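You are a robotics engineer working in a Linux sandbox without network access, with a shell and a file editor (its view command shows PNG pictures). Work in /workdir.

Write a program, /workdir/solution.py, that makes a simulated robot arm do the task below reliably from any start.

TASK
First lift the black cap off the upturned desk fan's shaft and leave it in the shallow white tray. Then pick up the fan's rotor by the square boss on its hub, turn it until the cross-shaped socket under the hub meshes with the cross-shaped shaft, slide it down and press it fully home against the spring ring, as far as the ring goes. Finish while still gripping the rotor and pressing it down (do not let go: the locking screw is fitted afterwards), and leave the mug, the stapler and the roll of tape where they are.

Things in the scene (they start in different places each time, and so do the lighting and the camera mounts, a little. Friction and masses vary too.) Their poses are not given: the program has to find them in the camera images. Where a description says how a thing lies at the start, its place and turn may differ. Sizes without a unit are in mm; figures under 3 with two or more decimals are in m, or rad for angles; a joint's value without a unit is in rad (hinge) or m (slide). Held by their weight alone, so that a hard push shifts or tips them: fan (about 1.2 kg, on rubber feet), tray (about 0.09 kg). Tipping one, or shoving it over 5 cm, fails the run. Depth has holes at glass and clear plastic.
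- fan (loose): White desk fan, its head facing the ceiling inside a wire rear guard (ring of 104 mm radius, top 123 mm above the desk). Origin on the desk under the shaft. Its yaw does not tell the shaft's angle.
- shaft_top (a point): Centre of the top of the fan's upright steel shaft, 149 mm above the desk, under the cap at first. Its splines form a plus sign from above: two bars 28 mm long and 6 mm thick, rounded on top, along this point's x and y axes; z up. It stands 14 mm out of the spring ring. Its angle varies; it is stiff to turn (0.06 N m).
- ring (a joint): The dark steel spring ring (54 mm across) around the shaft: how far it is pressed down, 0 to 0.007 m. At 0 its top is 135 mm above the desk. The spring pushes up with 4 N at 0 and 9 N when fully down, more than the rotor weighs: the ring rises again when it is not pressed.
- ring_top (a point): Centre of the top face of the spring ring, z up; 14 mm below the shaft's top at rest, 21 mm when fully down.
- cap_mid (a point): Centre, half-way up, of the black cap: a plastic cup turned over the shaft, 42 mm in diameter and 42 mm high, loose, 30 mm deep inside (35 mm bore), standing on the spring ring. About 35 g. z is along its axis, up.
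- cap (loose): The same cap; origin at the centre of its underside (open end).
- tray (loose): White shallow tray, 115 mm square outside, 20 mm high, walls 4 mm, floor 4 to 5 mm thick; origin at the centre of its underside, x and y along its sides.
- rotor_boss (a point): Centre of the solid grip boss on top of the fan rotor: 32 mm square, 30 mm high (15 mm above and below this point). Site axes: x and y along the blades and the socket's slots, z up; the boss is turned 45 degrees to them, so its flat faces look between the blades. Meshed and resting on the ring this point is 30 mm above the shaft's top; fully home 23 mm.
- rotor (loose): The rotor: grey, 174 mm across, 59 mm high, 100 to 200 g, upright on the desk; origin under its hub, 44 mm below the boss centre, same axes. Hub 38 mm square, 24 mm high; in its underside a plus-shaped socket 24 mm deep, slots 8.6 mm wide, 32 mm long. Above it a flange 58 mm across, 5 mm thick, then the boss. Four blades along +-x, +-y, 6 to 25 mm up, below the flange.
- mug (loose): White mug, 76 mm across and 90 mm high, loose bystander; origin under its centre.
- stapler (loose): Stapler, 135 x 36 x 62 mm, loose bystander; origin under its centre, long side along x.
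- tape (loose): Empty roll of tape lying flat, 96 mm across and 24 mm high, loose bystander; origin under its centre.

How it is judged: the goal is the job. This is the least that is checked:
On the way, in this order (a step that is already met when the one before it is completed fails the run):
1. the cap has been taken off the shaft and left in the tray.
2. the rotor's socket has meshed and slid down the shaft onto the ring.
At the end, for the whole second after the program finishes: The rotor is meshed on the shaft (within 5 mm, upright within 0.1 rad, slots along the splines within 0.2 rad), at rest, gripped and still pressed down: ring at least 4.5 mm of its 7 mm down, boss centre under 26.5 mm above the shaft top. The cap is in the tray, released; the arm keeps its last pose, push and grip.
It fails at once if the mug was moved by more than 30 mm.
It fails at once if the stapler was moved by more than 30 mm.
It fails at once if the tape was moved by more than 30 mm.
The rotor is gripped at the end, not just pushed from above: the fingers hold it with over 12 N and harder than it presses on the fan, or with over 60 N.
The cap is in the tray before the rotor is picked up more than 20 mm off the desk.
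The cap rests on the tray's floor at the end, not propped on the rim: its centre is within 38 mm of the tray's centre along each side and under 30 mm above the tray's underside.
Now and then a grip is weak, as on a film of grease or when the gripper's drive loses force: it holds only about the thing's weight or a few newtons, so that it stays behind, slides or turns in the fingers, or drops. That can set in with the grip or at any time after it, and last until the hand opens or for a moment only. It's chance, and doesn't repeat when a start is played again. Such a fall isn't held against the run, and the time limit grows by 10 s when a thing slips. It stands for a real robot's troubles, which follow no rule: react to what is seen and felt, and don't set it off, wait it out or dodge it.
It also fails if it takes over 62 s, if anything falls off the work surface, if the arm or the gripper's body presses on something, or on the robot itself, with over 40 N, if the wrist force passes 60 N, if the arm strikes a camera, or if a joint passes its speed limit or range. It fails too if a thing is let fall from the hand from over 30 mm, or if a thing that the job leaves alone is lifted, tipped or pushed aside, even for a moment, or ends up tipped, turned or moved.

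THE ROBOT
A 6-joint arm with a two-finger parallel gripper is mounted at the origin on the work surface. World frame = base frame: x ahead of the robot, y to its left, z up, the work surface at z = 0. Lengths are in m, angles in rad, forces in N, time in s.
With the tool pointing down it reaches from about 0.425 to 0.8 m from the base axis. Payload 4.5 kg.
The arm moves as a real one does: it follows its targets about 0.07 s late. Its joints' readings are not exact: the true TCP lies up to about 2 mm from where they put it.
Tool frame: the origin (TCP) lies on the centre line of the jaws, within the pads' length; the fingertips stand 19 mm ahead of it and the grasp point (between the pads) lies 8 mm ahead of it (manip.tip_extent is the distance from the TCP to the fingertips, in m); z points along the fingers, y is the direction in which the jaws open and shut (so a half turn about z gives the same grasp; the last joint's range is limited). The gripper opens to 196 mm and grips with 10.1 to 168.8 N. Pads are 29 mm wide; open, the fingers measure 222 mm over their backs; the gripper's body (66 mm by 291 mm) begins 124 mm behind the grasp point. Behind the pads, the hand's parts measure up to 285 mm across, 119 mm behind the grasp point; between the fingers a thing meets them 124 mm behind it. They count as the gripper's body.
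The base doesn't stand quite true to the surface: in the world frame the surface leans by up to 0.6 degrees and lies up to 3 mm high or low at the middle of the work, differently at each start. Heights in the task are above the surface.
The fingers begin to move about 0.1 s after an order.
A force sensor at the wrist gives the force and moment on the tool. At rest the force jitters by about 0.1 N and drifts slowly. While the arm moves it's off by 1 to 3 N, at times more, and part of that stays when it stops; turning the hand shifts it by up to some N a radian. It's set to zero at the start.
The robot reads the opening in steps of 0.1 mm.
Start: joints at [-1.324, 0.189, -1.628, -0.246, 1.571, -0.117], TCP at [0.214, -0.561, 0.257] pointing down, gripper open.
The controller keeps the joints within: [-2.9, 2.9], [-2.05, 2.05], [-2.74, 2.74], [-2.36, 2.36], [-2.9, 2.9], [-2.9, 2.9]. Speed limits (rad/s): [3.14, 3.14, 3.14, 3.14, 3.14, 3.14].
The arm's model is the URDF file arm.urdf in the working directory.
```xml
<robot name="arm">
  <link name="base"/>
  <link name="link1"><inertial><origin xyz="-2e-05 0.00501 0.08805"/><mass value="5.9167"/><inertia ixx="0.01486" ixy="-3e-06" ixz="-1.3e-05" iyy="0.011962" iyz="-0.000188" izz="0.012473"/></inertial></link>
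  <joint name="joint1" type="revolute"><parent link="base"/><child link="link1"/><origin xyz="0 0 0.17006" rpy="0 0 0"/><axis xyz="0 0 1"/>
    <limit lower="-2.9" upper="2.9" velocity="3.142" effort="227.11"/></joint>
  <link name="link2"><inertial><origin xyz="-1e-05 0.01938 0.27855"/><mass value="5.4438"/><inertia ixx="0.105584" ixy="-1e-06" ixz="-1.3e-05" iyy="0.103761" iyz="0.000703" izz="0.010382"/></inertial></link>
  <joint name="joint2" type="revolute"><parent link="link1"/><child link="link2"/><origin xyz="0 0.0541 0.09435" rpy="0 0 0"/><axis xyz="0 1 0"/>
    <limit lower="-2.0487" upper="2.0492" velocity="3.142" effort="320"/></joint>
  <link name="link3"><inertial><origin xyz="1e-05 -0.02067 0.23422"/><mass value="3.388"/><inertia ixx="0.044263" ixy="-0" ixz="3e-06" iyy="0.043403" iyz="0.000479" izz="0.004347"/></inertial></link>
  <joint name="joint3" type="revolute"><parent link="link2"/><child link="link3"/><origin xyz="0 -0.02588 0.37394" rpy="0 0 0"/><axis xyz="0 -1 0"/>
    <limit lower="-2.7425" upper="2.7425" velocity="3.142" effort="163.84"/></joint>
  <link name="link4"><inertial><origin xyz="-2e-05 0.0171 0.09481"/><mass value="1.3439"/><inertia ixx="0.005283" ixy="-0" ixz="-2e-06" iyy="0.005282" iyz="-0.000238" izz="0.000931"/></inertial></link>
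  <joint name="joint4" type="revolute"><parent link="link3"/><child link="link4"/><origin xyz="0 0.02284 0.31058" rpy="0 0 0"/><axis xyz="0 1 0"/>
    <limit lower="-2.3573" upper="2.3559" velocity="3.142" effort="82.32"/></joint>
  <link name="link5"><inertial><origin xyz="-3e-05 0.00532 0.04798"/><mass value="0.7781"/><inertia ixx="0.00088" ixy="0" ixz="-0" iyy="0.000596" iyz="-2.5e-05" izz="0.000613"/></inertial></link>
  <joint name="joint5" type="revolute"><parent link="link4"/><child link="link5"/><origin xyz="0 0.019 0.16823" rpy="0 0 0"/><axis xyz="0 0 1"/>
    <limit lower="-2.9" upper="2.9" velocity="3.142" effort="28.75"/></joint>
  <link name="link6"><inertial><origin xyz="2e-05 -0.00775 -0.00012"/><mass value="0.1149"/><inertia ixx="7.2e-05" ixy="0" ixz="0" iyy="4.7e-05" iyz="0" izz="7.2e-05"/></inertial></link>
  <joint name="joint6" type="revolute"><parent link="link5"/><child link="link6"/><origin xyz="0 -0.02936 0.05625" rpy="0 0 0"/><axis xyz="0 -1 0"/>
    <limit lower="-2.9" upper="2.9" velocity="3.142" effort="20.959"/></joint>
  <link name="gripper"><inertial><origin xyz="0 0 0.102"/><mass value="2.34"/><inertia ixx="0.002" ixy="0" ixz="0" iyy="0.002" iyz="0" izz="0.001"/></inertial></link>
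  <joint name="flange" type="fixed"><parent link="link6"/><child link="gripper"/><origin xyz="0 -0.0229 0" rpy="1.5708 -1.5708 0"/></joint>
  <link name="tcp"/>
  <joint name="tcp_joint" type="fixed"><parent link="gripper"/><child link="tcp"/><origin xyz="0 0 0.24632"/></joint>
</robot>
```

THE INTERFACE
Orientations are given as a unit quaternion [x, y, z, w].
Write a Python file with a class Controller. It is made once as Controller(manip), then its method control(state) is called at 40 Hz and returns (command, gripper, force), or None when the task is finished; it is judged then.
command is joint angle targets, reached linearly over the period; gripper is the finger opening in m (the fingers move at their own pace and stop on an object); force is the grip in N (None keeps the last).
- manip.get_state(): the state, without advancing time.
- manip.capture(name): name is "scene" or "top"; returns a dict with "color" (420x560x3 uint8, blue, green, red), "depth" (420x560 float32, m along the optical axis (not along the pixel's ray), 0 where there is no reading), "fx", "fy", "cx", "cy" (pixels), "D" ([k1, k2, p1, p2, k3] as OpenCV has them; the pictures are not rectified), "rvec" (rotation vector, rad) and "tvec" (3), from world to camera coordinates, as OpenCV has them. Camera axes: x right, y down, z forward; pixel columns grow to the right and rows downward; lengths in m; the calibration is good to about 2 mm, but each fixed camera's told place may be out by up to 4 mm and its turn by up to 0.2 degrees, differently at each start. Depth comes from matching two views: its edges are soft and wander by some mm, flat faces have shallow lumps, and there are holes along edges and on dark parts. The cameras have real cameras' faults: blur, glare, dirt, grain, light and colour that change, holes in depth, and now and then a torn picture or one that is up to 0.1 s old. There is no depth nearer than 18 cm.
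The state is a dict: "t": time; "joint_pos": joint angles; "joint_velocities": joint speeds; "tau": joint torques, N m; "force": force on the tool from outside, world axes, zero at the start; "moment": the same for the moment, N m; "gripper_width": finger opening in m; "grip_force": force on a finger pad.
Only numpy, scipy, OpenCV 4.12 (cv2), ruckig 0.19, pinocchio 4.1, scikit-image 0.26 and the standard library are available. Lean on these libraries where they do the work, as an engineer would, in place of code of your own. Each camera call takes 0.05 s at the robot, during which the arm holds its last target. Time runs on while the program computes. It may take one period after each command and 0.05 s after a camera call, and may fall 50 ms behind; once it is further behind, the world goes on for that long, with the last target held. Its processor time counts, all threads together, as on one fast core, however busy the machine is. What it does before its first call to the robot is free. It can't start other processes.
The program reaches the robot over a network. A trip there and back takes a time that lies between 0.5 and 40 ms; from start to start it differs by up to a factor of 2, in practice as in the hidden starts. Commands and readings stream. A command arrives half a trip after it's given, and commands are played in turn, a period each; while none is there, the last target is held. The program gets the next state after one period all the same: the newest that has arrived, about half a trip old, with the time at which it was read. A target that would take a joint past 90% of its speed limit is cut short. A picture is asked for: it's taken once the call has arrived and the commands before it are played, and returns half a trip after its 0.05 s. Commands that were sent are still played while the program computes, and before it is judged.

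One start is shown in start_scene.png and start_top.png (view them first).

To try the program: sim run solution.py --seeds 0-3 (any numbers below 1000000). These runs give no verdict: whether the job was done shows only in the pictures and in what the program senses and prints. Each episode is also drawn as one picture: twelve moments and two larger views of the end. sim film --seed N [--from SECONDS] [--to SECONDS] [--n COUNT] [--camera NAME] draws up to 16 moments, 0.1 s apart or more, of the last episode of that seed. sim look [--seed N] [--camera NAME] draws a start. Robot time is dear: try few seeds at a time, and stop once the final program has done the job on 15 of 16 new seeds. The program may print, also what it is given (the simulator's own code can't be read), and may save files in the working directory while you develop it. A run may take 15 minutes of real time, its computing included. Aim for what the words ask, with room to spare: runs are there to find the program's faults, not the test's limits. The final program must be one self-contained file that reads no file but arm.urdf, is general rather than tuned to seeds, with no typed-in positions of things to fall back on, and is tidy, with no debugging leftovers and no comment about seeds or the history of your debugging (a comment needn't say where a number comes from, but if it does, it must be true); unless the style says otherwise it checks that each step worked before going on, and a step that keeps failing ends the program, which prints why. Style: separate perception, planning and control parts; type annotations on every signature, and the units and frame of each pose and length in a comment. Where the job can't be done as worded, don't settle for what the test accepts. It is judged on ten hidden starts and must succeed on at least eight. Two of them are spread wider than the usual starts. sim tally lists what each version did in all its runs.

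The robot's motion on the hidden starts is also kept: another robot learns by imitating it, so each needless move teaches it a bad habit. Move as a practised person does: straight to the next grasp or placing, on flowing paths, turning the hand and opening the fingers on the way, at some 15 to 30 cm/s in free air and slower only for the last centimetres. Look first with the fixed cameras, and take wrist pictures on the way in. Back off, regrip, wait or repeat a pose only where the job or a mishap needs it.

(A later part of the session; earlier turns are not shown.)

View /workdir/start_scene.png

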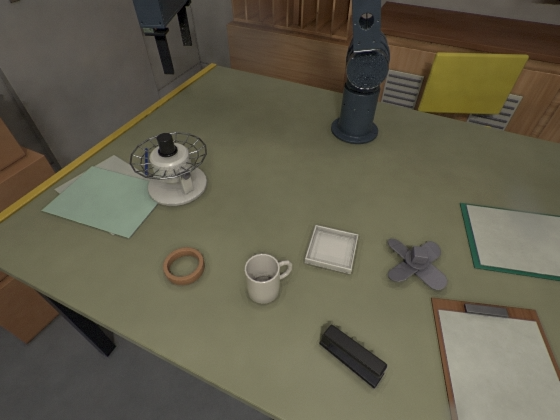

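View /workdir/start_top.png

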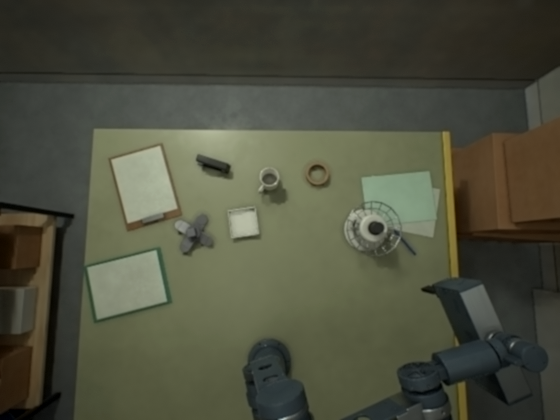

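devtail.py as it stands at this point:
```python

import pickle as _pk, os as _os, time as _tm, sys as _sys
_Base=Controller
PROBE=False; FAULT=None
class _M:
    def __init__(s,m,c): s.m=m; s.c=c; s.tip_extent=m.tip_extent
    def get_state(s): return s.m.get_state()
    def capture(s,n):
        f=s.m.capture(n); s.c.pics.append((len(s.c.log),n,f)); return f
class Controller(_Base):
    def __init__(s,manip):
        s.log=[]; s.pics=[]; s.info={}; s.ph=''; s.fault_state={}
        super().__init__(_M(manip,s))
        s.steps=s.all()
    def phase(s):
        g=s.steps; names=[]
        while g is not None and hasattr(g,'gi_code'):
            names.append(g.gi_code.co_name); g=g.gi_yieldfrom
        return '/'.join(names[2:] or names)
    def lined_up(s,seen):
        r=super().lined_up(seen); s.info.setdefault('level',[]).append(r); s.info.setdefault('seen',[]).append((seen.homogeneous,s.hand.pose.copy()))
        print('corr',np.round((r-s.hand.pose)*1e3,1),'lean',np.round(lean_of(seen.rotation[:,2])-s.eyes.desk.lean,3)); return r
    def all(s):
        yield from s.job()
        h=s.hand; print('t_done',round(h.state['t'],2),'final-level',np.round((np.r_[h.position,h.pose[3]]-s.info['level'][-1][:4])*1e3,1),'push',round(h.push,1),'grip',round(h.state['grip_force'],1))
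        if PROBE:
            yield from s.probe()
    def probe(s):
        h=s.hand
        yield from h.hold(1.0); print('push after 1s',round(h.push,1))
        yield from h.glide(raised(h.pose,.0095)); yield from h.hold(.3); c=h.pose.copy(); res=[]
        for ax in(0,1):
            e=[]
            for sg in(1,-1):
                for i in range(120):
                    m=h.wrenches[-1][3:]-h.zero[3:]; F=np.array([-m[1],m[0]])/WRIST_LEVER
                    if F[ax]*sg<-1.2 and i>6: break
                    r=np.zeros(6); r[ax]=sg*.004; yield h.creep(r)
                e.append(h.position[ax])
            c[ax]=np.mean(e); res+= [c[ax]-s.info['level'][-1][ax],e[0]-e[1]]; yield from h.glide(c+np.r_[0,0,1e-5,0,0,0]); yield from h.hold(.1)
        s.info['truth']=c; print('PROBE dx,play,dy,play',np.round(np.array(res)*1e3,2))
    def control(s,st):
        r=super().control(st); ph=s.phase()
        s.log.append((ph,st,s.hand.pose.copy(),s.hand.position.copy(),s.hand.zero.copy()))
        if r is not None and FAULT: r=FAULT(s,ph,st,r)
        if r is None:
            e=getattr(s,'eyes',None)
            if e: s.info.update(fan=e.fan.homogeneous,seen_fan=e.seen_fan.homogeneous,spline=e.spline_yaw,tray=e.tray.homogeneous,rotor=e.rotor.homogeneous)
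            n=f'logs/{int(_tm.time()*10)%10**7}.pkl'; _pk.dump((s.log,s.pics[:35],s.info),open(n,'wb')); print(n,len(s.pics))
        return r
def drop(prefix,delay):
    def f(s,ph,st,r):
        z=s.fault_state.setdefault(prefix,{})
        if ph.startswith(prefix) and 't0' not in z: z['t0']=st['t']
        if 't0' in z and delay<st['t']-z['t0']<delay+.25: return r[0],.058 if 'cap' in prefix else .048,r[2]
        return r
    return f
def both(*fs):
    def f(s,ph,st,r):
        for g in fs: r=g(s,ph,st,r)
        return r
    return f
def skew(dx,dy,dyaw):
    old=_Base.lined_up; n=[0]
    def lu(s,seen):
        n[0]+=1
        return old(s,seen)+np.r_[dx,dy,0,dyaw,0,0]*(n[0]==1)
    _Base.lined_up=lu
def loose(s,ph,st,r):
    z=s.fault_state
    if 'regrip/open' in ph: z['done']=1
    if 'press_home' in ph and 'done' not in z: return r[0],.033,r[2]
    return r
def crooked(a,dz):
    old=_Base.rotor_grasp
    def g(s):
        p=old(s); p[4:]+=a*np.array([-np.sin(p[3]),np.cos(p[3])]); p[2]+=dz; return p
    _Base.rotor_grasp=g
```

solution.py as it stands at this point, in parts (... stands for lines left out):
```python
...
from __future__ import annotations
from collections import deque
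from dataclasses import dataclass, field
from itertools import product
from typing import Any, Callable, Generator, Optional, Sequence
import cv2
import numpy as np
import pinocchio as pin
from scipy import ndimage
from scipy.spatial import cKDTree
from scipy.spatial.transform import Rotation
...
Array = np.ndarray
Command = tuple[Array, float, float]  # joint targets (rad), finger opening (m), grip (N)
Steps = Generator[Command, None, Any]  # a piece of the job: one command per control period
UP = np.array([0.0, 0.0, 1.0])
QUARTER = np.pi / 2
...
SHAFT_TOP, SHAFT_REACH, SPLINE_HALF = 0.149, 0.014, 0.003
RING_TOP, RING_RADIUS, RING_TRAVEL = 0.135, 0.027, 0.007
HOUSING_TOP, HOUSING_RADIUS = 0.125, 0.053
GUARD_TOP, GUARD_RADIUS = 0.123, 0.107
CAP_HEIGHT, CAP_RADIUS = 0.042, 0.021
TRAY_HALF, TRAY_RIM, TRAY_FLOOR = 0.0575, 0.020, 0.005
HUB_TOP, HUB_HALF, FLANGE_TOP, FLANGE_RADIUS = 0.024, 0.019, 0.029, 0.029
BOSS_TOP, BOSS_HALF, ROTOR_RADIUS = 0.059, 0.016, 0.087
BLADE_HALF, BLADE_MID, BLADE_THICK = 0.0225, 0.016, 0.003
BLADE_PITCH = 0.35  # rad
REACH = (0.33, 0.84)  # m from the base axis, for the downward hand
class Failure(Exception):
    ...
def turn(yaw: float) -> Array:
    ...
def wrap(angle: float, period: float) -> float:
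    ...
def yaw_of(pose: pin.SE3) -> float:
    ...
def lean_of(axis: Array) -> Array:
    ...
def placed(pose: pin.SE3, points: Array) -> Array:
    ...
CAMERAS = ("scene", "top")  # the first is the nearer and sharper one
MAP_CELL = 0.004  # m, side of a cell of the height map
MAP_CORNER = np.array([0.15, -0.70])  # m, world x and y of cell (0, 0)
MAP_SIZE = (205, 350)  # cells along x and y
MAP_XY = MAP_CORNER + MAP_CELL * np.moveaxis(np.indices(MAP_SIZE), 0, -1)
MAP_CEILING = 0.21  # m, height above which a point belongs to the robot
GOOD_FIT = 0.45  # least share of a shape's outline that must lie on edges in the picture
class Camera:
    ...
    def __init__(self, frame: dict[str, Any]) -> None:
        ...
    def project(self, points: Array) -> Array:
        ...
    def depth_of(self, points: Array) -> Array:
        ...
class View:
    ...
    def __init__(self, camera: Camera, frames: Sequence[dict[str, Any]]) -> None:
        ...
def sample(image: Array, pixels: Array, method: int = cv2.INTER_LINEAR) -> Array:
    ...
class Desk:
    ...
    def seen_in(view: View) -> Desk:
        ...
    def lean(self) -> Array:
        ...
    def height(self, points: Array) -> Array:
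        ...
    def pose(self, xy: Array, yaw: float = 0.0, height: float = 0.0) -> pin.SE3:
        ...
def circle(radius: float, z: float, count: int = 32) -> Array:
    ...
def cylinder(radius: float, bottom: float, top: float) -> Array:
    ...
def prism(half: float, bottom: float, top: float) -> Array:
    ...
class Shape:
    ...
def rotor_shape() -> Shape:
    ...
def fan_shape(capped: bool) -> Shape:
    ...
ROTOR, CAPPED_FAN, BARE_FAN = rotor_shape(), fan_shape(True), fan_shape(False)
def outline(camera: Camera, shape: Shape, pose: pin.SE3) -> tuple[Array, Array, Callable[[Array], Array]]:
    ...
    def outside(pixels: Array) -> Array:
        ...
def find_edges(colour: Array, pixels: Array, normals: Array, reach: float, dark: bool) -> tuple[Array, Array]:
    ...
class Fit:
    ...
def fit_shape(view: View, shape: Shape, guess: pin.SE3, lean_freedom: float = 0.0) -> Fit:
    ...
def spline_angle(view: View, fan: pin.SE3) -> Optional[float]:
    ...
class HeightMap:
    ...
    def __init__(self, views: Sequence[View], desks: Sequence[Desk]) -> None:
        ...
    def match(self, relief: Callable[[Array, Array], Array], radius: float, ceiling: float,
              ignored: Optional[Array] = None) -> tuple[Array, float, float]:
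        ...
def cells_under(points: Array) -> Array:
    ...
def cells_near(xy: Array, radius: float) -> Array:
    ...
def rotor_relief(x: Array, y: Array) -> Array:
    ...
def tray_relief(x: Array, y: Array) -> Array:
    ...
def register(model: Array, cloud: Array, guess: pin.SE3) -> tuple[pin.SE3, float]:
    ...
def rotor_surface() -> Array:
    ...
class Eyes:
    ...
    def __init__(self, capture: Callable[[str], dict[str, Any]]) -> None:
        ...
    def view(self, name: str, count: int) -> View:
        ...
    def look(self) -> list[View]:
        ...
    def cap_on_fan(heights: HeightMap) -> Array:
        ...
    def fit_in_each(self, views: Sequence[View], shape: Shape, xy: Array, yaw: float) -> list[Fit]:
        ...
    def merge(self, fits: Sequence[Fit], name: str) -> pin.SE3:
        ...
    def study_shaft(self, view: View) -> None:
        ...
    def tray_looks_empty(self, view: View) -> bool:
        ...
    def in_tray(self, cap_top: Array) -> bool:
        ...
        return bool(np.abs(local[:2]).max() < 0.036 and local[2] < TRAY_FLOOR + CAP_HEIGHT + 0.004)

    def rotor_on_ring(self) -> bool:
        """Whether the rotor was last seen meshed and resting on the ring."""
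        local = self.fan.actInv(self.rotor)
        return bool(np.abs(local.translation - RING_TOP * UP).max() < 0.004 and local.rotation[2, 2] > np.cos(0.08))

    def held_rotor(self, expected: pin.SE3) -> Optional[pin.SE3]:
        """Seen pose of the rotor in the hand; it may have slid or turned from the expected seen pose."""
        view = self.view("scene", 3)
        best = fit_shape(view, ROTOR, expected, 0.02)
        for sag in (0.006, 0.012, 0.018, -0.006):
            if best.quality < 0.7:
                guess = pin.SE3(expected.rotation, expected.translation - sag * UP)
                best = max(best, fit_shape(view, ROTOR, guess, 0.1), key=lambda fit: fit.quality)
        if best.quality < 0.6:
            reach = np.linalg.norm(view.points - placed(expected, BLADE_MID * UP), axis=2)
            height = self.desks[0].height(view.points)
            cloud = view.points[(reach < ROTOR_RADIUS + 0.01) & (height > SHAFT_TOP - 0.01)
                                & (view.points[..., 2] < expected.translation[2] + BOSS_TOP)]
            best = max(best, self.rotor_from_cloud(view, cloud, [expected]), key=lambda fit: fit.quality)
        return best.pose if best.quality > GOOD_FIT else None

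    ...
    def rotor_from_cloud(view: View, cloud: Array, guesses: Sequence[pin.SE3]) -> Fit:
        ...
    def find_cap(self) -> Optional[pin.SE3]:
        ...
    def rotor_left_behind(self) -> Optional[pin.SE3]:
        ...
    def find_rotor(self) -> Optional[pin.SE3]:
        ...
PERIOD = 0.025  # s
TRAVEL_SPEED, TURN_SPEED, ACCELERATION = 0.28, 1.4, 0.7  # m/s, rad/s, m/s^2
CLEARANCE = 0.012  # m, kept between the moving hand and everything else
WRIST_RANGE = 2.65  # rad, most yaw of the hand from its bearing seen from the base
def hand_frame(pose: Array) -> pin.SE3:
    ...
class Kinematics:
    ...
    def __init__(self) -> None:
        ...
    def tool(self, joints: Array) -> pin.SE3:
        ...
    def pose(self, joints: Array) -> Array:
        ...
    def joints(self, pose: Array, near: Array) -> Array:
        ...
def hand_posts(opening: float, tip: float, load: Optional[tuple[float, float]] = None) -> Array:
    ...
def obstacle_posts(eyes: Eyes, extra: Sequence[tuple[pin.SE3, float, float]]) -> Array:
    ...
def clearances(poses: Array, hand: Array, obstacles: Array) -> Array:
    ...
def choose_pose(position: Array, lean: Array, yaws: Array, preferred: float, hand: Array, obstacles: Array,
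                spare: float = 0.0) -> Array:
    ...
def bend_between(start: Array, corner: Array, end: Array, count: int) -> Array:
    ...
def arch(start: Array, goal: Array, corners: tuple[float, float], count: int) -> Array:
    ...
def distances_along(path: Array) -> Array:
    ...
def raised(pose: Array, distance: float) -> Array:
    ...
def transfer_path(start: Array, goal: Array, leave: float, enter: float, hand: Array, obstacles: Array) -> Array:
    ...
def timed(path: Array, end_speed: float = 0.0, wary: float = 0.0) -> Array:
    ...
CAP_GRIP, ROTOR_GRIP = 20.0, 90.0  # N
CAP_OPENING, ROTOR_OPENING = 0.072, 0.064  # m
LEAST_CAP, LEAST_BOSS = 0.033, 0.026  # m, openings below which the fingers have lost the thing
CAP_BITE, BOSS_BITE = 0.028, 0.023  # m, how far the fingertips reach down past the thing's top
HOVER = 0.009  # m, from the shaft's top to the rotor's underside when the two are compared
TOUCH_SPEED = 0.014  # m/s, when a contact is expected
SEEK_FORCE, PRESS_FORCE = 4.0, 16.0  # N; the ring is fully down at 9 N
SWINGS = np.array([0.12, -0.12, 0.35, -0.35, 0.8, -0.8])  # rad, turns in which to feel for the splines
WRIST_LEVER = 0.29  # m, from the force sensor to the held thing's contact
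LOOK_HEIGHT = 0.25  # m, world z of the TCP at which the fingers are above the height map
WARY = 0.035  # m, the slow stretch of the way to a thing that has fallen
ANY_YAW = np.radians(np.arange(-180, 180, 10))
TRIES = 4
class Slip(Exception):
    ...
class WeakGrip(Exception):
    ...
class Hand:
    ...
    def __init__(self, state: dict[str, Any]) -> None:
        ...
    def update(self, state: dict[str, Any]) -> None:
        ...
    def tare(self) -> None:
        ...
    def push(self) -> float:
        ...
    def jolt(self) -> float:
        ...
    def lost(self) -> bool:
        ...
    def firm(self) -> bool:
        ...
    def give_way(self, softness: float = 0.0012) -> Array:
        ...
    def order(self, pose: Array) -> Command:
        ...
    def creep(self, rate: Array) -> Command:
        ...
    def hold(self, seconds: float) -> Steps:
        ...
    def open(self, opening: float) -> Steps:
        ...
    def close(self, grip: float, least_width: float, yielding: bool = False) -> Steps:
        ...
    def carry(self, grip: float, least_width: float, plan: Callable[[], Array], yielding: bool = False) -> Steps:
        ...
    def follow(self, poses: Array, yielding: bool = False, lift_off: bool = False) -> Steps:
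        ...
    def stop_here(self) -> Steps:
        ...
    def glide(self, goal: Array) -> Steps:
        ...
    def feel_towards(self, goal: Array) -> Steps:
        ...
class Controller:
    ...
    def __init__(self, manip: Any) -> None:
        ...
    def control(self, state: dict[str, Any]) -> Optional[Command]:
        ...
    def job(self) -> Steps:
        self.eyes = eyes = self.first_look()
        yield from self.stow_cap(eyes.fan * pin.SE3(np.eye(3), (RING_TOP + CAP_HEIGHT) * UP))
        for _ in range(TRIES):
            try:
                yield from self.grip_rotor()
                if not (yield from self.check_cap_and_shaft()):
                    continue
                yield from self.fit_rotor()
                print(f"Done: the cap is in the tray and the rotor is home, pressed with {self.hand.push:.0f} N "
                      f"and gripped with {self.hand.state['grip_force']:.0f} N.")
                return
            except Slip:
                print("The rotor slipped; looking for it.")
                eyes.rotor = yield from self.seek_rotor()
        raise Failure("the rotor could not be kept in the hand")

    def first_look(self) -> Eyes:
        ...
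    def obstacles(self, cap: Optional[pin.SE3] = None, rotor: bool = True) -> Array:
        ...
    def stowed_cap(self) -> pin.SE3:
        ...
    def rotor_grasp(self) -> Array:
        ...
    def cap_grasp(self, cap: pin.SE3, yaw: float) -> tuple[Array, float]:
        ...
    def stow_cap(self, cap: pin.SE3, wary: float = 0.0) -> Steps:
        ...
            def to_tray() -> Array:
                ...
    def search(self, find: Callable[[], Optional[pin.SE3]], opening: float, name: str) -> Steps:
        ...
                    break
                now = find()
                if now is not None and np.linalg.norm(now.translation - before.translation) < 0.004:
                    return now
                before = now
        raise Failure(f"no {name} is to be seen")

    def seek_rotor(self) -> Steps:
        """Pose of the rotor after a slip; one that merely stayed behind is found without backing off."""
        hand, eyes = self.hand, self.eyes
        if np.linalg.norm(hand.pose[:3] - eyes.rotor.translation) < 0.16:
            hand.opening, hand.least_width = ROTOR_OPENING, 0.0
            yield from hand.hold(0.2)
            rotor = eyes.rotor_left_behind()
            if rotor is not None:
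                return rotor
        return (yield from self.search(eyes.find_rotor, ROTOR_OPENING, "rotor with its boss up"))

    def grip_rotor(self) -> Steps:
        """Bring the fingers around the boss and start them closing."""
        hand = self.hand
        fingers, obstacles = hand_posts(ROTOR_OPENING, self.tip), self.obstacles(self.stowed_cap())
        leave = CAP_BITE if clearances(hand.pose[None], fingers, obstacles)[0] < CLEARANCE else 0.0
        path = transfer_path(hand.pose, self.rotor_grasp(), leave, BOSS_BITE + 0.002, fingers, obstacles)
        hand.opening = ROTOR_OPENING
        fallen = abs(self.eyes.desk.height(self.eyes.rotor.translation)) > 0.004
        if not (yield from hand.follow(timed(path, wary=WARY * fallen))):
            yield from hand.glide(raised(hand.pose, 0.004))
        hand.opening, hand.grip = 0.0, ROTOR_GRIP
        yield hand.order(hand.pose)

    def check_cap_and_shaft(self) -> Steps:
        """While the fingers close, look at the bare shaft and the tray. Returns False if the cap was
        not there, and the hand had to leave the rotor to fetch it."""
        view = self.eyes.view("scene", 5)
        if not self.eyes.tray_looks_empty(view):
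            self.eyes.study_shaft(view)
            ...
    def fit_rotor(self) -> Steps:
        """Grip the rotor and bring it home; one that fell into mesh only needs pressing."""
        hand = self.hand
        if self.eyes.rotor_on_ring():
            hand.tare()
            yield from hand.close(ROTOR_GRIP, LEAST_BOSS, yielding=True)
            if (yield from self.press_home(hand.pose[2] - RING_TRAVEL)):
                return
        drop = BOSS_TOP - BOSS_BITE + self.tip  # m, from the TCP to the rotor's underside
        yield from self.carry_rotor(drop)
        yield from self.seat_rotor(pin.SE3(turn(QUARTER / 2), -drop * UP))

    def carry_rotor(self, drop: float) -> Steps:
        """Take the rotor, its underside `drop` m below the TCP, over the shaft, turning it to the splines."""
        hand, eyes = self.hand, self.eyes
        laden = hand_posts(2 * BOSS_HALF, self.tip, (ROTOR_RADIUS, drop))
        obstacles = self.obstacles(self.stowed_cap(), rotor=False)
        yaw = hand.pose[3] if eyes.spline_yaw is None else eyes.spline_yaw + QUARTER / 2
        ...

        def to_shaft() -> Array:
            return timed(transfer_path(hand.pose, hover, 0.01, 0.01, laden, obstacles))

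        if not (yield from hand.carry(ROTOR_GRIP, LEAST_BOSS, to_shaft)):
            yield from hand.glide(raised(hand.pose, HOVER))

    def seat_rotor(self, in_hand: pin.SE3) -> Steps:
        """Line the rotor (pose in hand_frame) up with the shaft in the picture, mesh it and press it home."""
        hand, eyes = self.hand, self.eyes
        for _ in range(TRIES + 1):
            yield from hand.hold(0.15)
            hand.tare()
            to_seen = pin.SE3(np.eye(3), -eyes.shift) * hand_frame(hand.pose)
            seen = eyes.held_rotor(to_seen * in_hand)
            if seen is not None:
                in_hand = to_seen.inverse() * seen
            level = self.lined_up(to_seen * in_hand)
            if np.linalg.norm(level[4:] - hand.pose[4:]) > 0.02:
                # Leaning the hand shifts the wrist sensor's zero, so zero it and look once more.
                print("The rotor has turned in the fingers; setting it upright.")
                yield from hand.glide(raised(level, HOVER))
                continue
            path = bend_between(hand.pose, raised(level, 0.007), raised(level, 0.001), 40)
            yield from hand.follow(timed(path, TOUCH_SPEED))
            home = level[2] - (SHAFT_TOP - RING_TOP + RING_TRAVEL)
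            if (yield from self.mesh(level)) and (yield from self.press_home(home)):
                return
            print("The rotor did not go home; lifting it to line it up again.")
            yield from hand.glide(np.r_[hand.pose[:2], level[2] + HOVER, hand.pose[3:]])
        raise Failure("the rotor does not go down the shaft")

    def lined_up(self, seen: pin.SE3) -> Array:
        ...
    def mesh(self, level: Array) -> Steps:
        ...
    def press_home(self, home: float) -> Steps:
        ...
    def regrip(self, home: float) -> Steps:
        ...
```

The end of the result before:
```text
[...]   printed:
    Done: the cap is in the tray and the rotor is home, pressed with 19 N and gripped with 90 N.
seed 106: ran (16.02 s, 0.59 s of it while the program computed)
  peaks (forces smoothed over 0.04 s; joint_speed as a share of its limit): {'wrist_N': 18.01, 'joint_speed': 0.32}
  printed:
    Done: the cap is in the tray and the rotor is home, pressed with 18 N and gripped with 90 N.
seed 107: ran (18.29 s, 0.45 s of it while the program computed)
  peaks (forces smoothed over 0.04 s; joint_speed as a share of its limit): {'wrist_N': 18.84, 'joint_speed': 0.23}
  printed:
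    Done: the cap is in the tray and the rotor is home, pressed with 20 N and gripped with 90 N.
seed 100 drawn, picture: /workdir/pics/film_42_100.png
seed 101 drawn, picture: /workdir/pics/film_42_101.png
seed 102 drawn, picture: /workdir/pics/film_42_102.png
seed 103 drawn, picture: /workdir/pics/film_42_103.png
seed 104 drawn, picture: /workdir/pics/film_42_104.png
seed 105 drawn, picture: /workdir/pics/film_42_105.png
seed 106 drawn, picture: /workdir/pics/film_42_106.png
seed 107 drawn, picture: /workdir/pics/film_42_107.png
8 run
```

```bash
cd /workdir; sim run solution.py --seeds 108-115 | grep -v drawn; python - <<'E'
import cv2,glob,numpy as np
for k,rng in enumerate((range(100,108),range(108,116))):
    t=[]
    for s in rng:
        im=cv2.imread(sorted(glob.glob(f'pics/film_*_{s}.png'))[-1])
        a=cv2.resize(im[0:225,0:300],(450,338)); b=im[675:,600:][60:398,60:560]
        x=np.hstack([a,b]); cv2.putText(x,str(s),(460,25),0,.8,(0,255,255),2); t.append(x)
    cv2.imwrite(f'pics/end{k}.png',np.vstack([np.hstack(t[i:i+2]) for i in range(0,8,2)]))
E
```

View /workdir/pics/end0.png

View /workdir/pics/end1.png

```text
seed 108: ran (17.06 s, 0.28 s of it while the program computed)
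  peaks (forces smoothed over 0.04 s; joint_speed as a share of its limit): {'wrist_N': 17.71, 'joint_speed': 0.3}
  printed:
    Done: the cap is in the tray and the rotor is home, pressed with 18 N and gripped with 90 N.
seed 109: ran (17.06 s, 0.46 s of it while the program computed)
  peaks (forces smoothed over 0.04 s; joint_speed as a share of its limit): {'wrist_N': 21.2, 'joint_speed': 0.33}
  printed:
    Done: the cap is in the tray and the rotor is home, pressed with 19 N and gripped with 90 N.
seed 110: ran (17.26 s, 0.37 s of it while the program computed)
  peaks (forces smoothed over 0.04 s; joint_speed as a share of its limit): {'wrist_N': 20.58, 'joint_speed': 0.37}
  printed:
    Done: the cap is in the tray and the rotor is home, pressed with 19 N and gripped with 90 N.
seed 111: ran (17.47 s, 0.64 s of it while the program computed)
  peaks (forces smoothed over 0.04 s; joint_speed as a share of its limit): {'wrist_N': 20.56, 'joint_speed': 0.31}
  printed:
    Done: the cap is in the tray and the rotor is home, pressed with 21 N and gripped with 90 N.
seed 112: ran (18.01 s, 0.24 s of it while the program computed)
  peaks (forces smoothed over 0.04 s; joint_speed as a share of its limit): {'wrist_N': 19.71, 'joint_speed': 0.23}
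  printed:
    Done: the cap is in the tray and the rotor is home, pressed with 21 N and gripped with 90 N.
seed 113: ran (17.94 s, 0.43 s of it while the program computed)
  peaks (forces smoothed over 0.04 s; joint_speed as a share of its limit): {'wrist_N': 19.07, 'joint_speed': 0.27}
  printed:
    Done: the cap is in the tray and the rotor is home, pressed with 20 N and gripped with 90 N.
seed 114: ran (15.94 s, 0.51 s of it while the program computed)
  peaks (forces smoothed over 0.04 s; joint_speed as a share of its limit): {'wrist_N': 17.95, 'joint_speed': 0.37}
  printed:
    Done: the cap is in the tray and the rotor is home, pressed with 18 N and gripped with 90 N.
seed 115: ran (21.21 s, 0.5 s of it while the program computed)
  peaks (forces smoothed over 0.04 s; joint_speed as a share of its limit): {'wrist_N': 19.58, 'joint_speed': 0.35}
  printed:
    The grip is weak; gripping afresh.
    Done: the cap is in the tray and the rotor is home, pressed with 17 N and gripped with 90 N.
8 run
```

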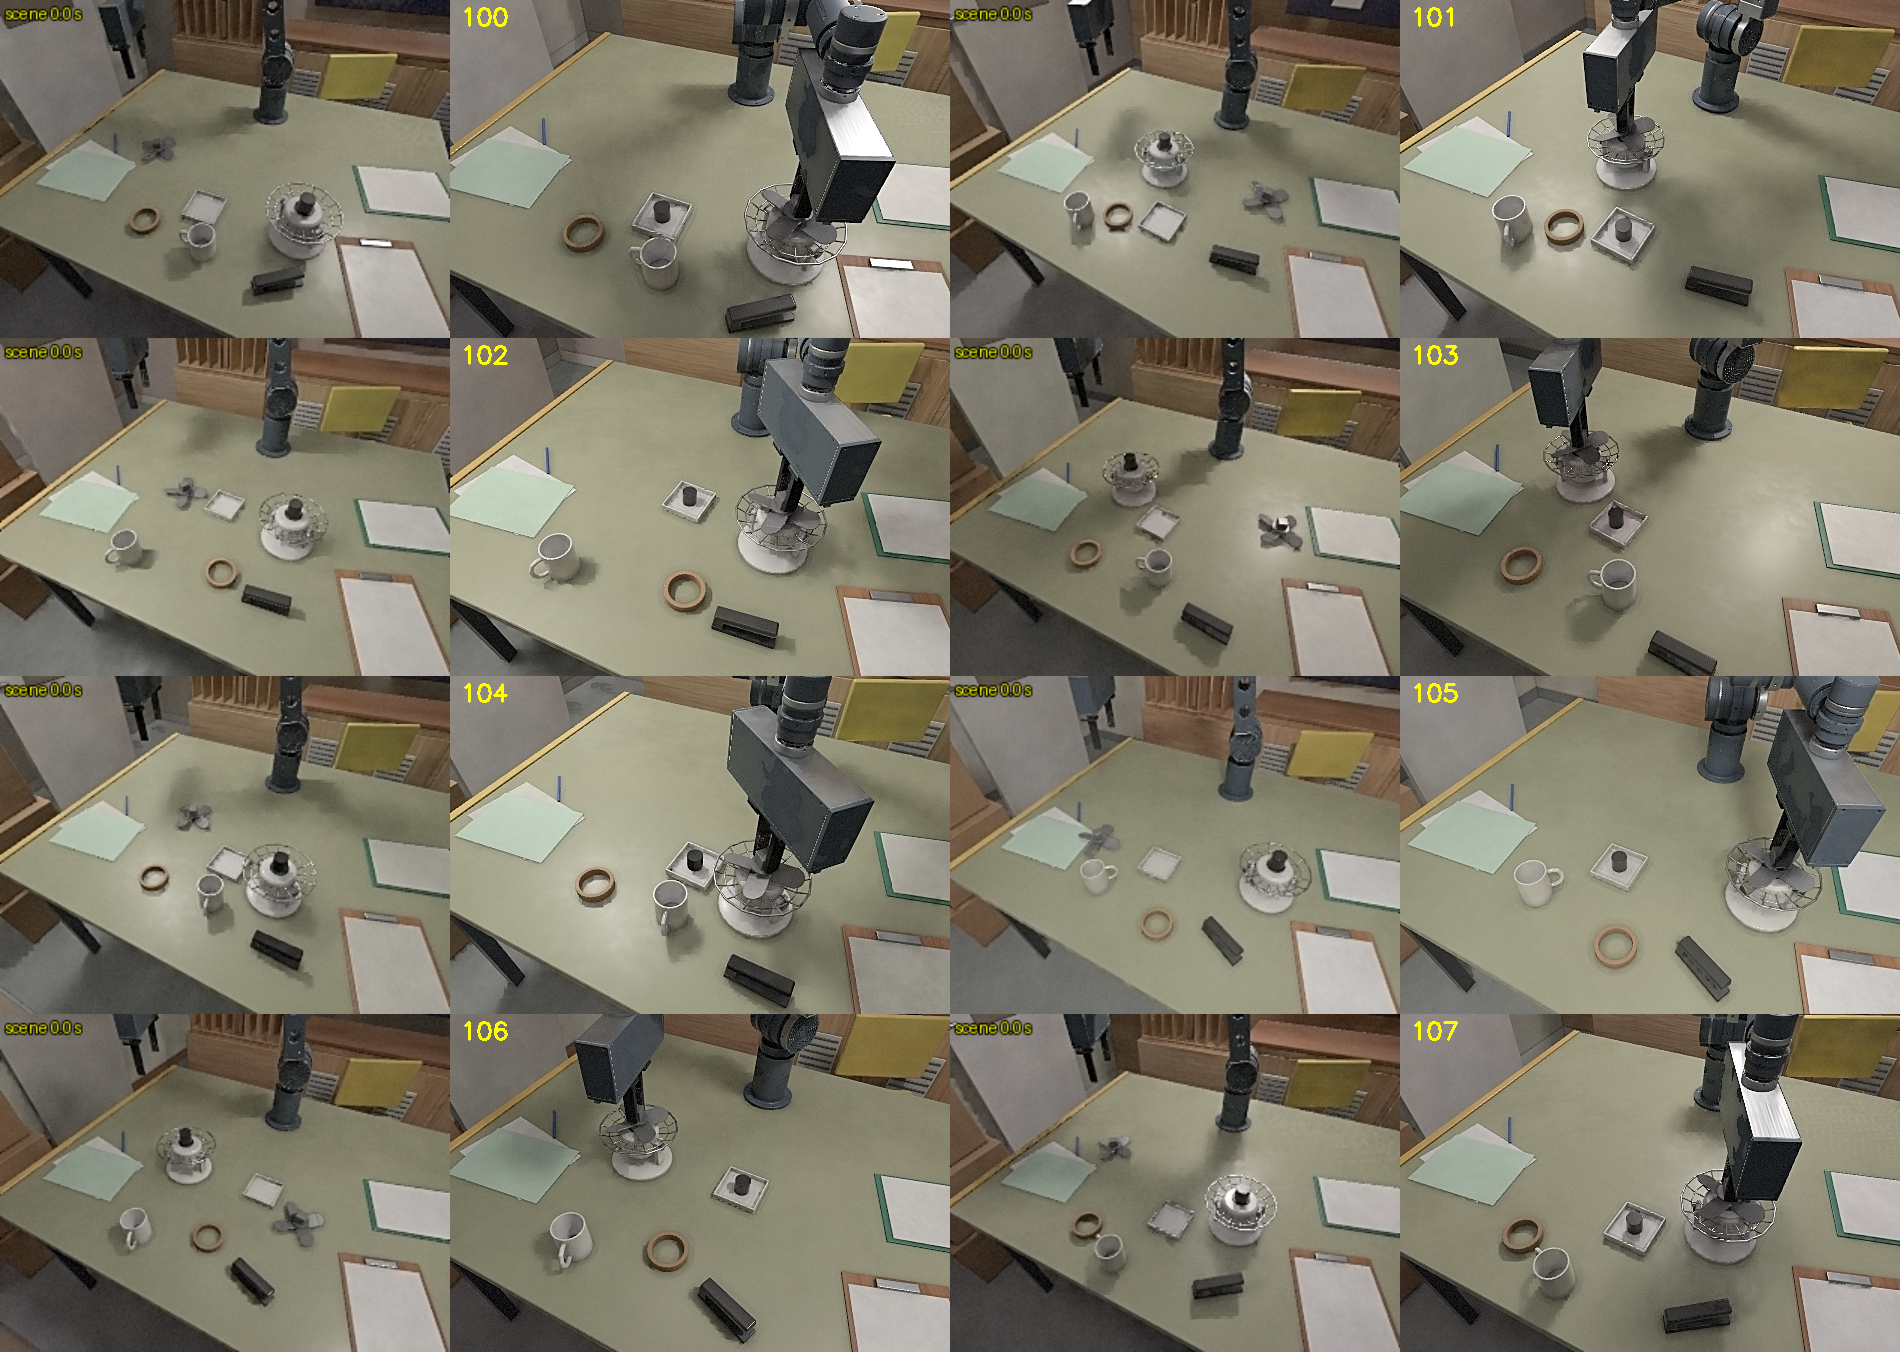

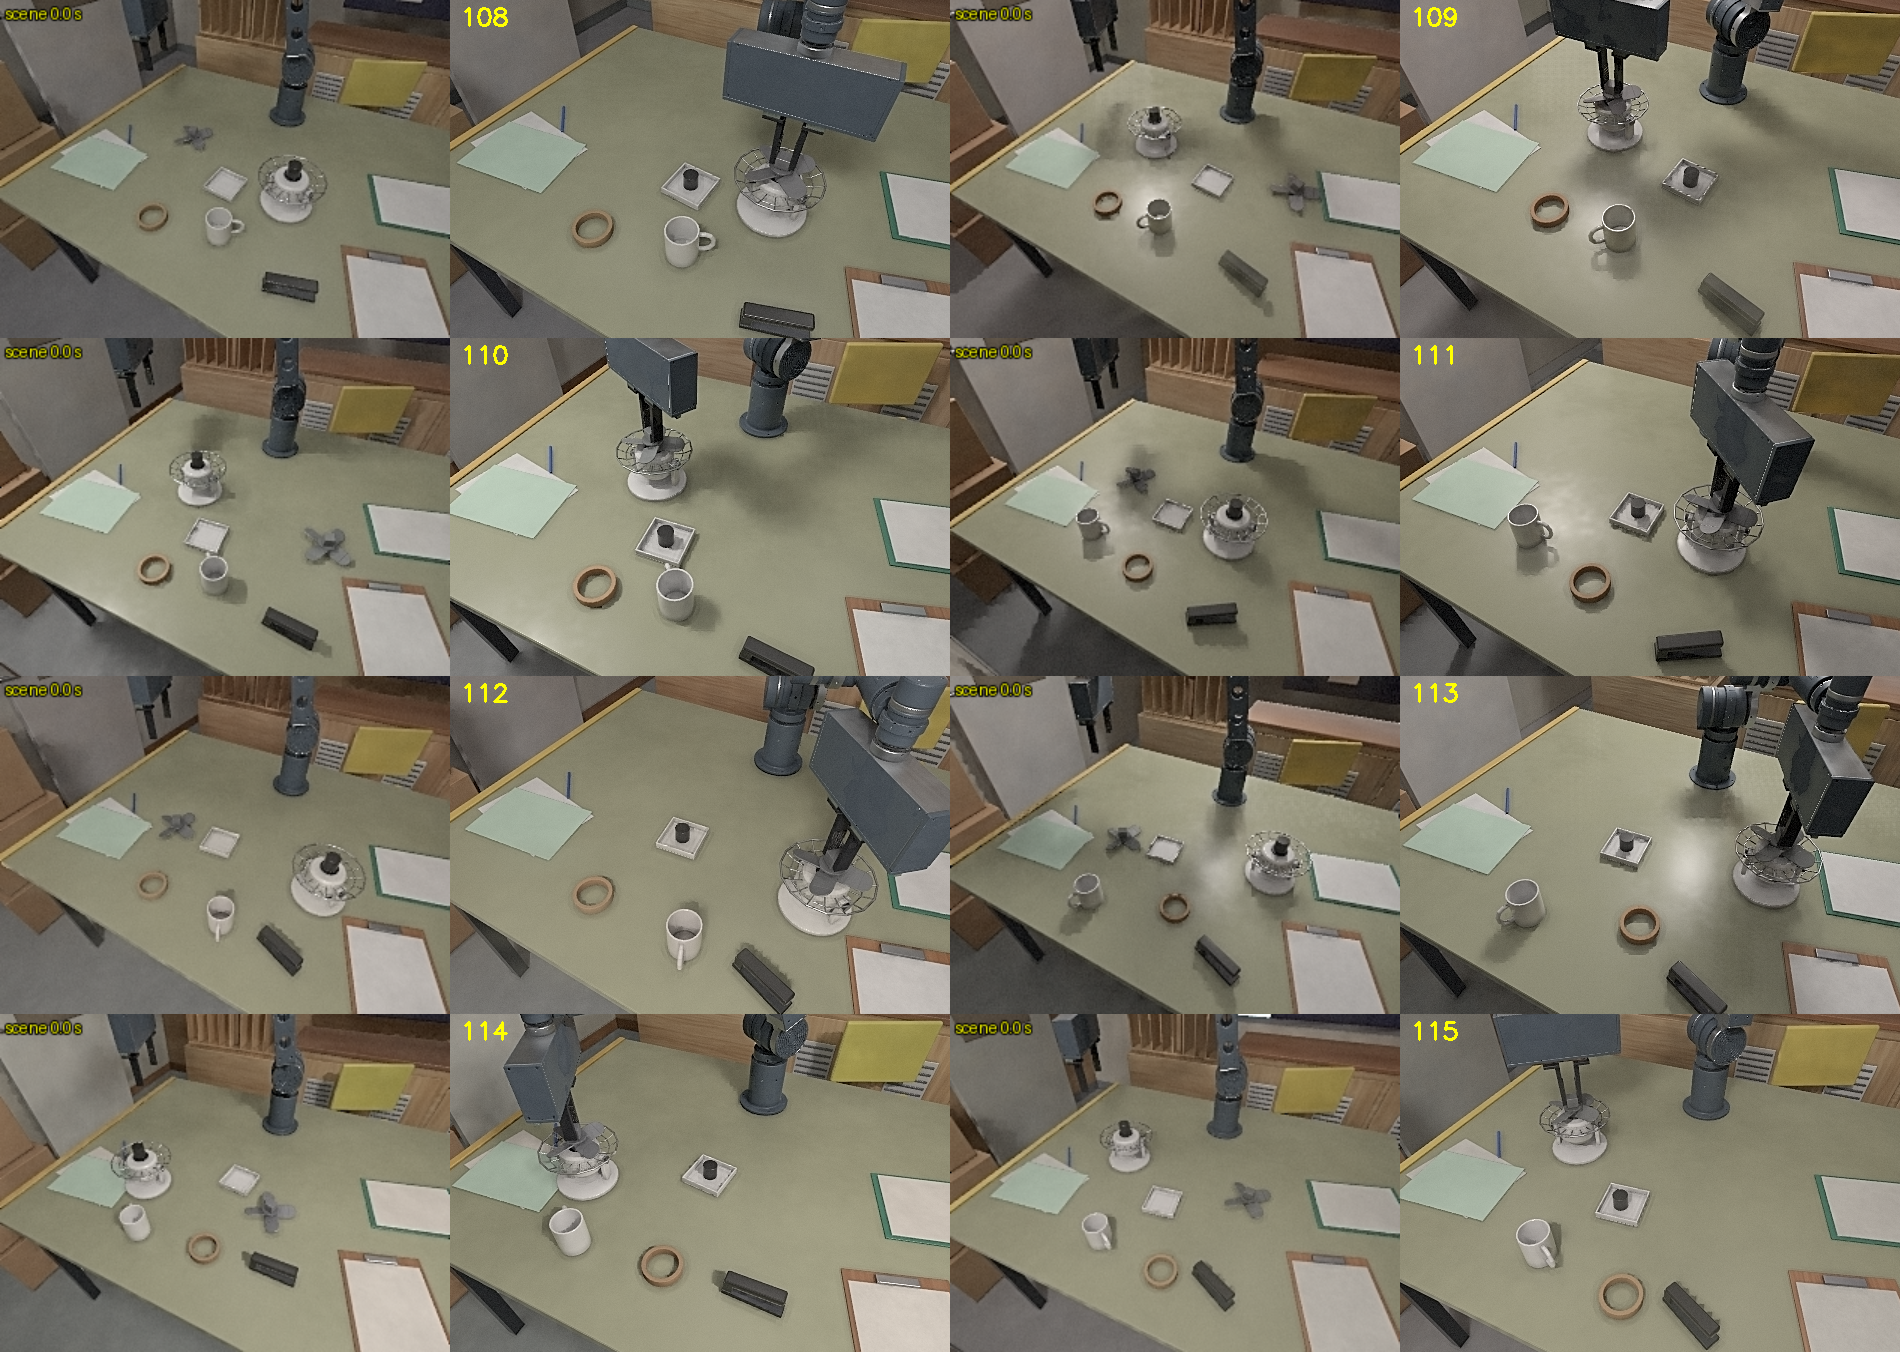

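```bash
cd /workdir; cat > mock.py <<'E'
# Offline check of recovery branches: kinematic stand-in for the arm, saved frames for the cameras.
import pickle,itertools,numpy as np,solution as S,pinocchio as pin
log,pics,info=pickle.load(open('logs/2189442.pkl','rb'))
F=[p[2] for p in pics]; cyc=dict(first=itertools.cycle(F[:3]),top=itertools.cycle(F[3:5]),shaft=itertools.cycle(F[5:10]),hover=itertools.cycle(F[10:13]))
def phase(c):
    g=c.steps;n=[]
    while g is not None: n.append(g.gi_code.co_name); g=g.gi_yieldfrom
    return '/'.join(n)
def run(case):
    st=dict(log[0][1]); flag={}
    class M:
        tip_extent=.019
        def get_state(s): return st
        def capture(s,n):
            import inspect; names=[f.function for f in inspect.stack()]
            return next(cyc['top' if n=='top' else 'hover' if 'held_rotor' in names else 'shaft' if 'check_cap_and_shaft' in names else 'first'])
    c=S.Controller(M()); seen=[]; w=.196; home=info['level'][0][2]-.021
    if case=='onring':
        old=c.fit_rotor
    for k in range(2400):
        r=c.control(st)
        if r is None: break
        ph=phase(c); z=c.hand.pose[2]
        if not seen or seen[-1]!=ph: seen.append(ph)
        size=.042 if 'stow_cap' in ph else .032
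        if case=='behind' and 'carry_rotor' in ph and z>.085 and 'x' not in flag: size=0
        if 'seek_rotor' in ph or 'regrip/open' in ph: flag['x']=1
        if case=='onring' and 'stow_cap/open' in ph: c.eyes.rotor=c.eyes.fan*pin.SE3(np.eye(3),S.RING_TOP*S.UP)
        if case=='onring' and 'grip_rotor' in ph: home=z-.007
        w=max(w-.005,r[1],min(size,w)) if r[1]<w else min(w+.005,r[1])
        g=r[2]*(r[1]==0 and abs(w-size)<1e-6 and size>0)
        if case=='weak' and 'seat_rotor' in ph and 'x' not in flag: g*=.1
        fz=(np.clip(4+(home+.007-z)*700,0,9)*(z<home+.007)+max(home-z,0)*15e3)*('press_home' in ph)
        if case=='glitch' and 'stow_cap/carry/follow' in ph and z<.08 and 'g' not in flag: flag['g']=1; fz=9
        st=dict(st,t=k*.025,joint_pos=r[0],gripper_width=w,grip_force=g,force=np.array([0,0,fz]),moment=np.zeros(3))
    print(case,round(k*.025,1),[p[4:] for p in seen if any(x in p for x in('seek','regrip/cl','follow/feel','press_home'))][:5],'\n')
for case in('behind','weak','glitch','onring'): run(case)
E
python mock.py; pyflakes solution.py; grep -n -i -E "seed|debug|pickle|open\(\"|TODO" solution.py; python - <<'E'
import ast
for n in ast.walk(ast.parse(open('/workdir/solution.py').read())):
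    if isinstance(n,ast.FunctionDef) and (n.returns is None or any(a.annotation is None and a.arg!='self' for a in n.args.args)): print('unannotated',n.name)
E
sim tally | tail -20
```

```text
The rotor slipped; looking for it.
Done: the cap is in the tray and the rotor is home, pressed with 15 N and gripped with 90 N.
behind 18.3 ['seek_rotor/hold', 'fit_rotor/seat_rotor/press_home'] 

The grip gave way on the boss; gripping afresh.
Done: the cap is in the tray and the rotor is home, pressed with 15 N and gripped with 90 N.
weak 16.9 ['fit_rotor/seat_rotor/press_home', 'fit_rotor/seat_rotor/press_home/regrip/glide/follow', 'fit_rotor/seat_rotor/press_home/regrip/open', 'fit_rotor/seat_rotor/press_home/regrip/hold', 'fit_rotor/seat_rotor/press_home/regrip/close'] 

Done: the cap is in the tray and the rotor is home, pressed with 15 N and gripped with 90 N.
glitch 19.1 ['stow_cap/carry/follow/feel_towards', 'fit_rotor/seat_rotor/press_home'] 

Done: the cap is in the tray and the rotor is home, pressed with 15 N and gripped with 90 N.
onring 14.1 ['fit_rotor/press_home'] 

version 1, grab.py: 12 runs, on seeds 0-11; peak wrist force 0 N, highest fall 0 mm, largest shift of a thing to be left alone 0 mm
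version 2, v1.py: 2 runs, on seeds 0-1; peak wrist force 21 N, highest fall 0 mm, largest shift of a thing to be left alone 0 mm
version 3, dev.py: 4 runs, on seeds 1-4; peak wrist force 19 N, highest fall 0 mm, largest shift of a thing to be left alone 0 mm
version 4, devA.py: 2 runs, on seeds 5-6; peak wrist force 12 N, highest fall 103 mm, largest shift of a thing to be left alone 0 mm
version 5, devB.py: 2 runs, on seeds 7-8; peak wrist force 22 N, highest fall 3 mm, largest shift of a thing to be left alone 0 mm
version 6, devA.py: 2 runs, on seeds 5-6; peak wrist force 18 N, highest fall 111 mm, largest shift of a thing to be left alone 0 mm
version 7, devC.py: 3 runs, on seeds 9-11; peak wrist force 61 N, highest fall 172 mm, largest shift of a thing to be left alone 0 mm
version 8, devC.py: 1 runs, on seeds 11; peak wrist force 20 N, highest fall 160 mm, largest shift of a thing to be left alone 0 mm
version 9, devD.py: 2 runs, on seeds 12-13; peak wrist force 19 N, highest fall 12 mm, largest shift of a thing to be left alone 0 mm
version 10, dev.py: 4 runs, on seeds 20-23; peak wrist force 21 N, highest fall 2 mm, largest shift of a thing to be left alone 0 mm
version 11, solution.py as it stands: 16 runs, on seeds 100-115; peak wrist force 21 N, highest fall 0 mm, largest shift of a thing to be left alone 0 mm
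```

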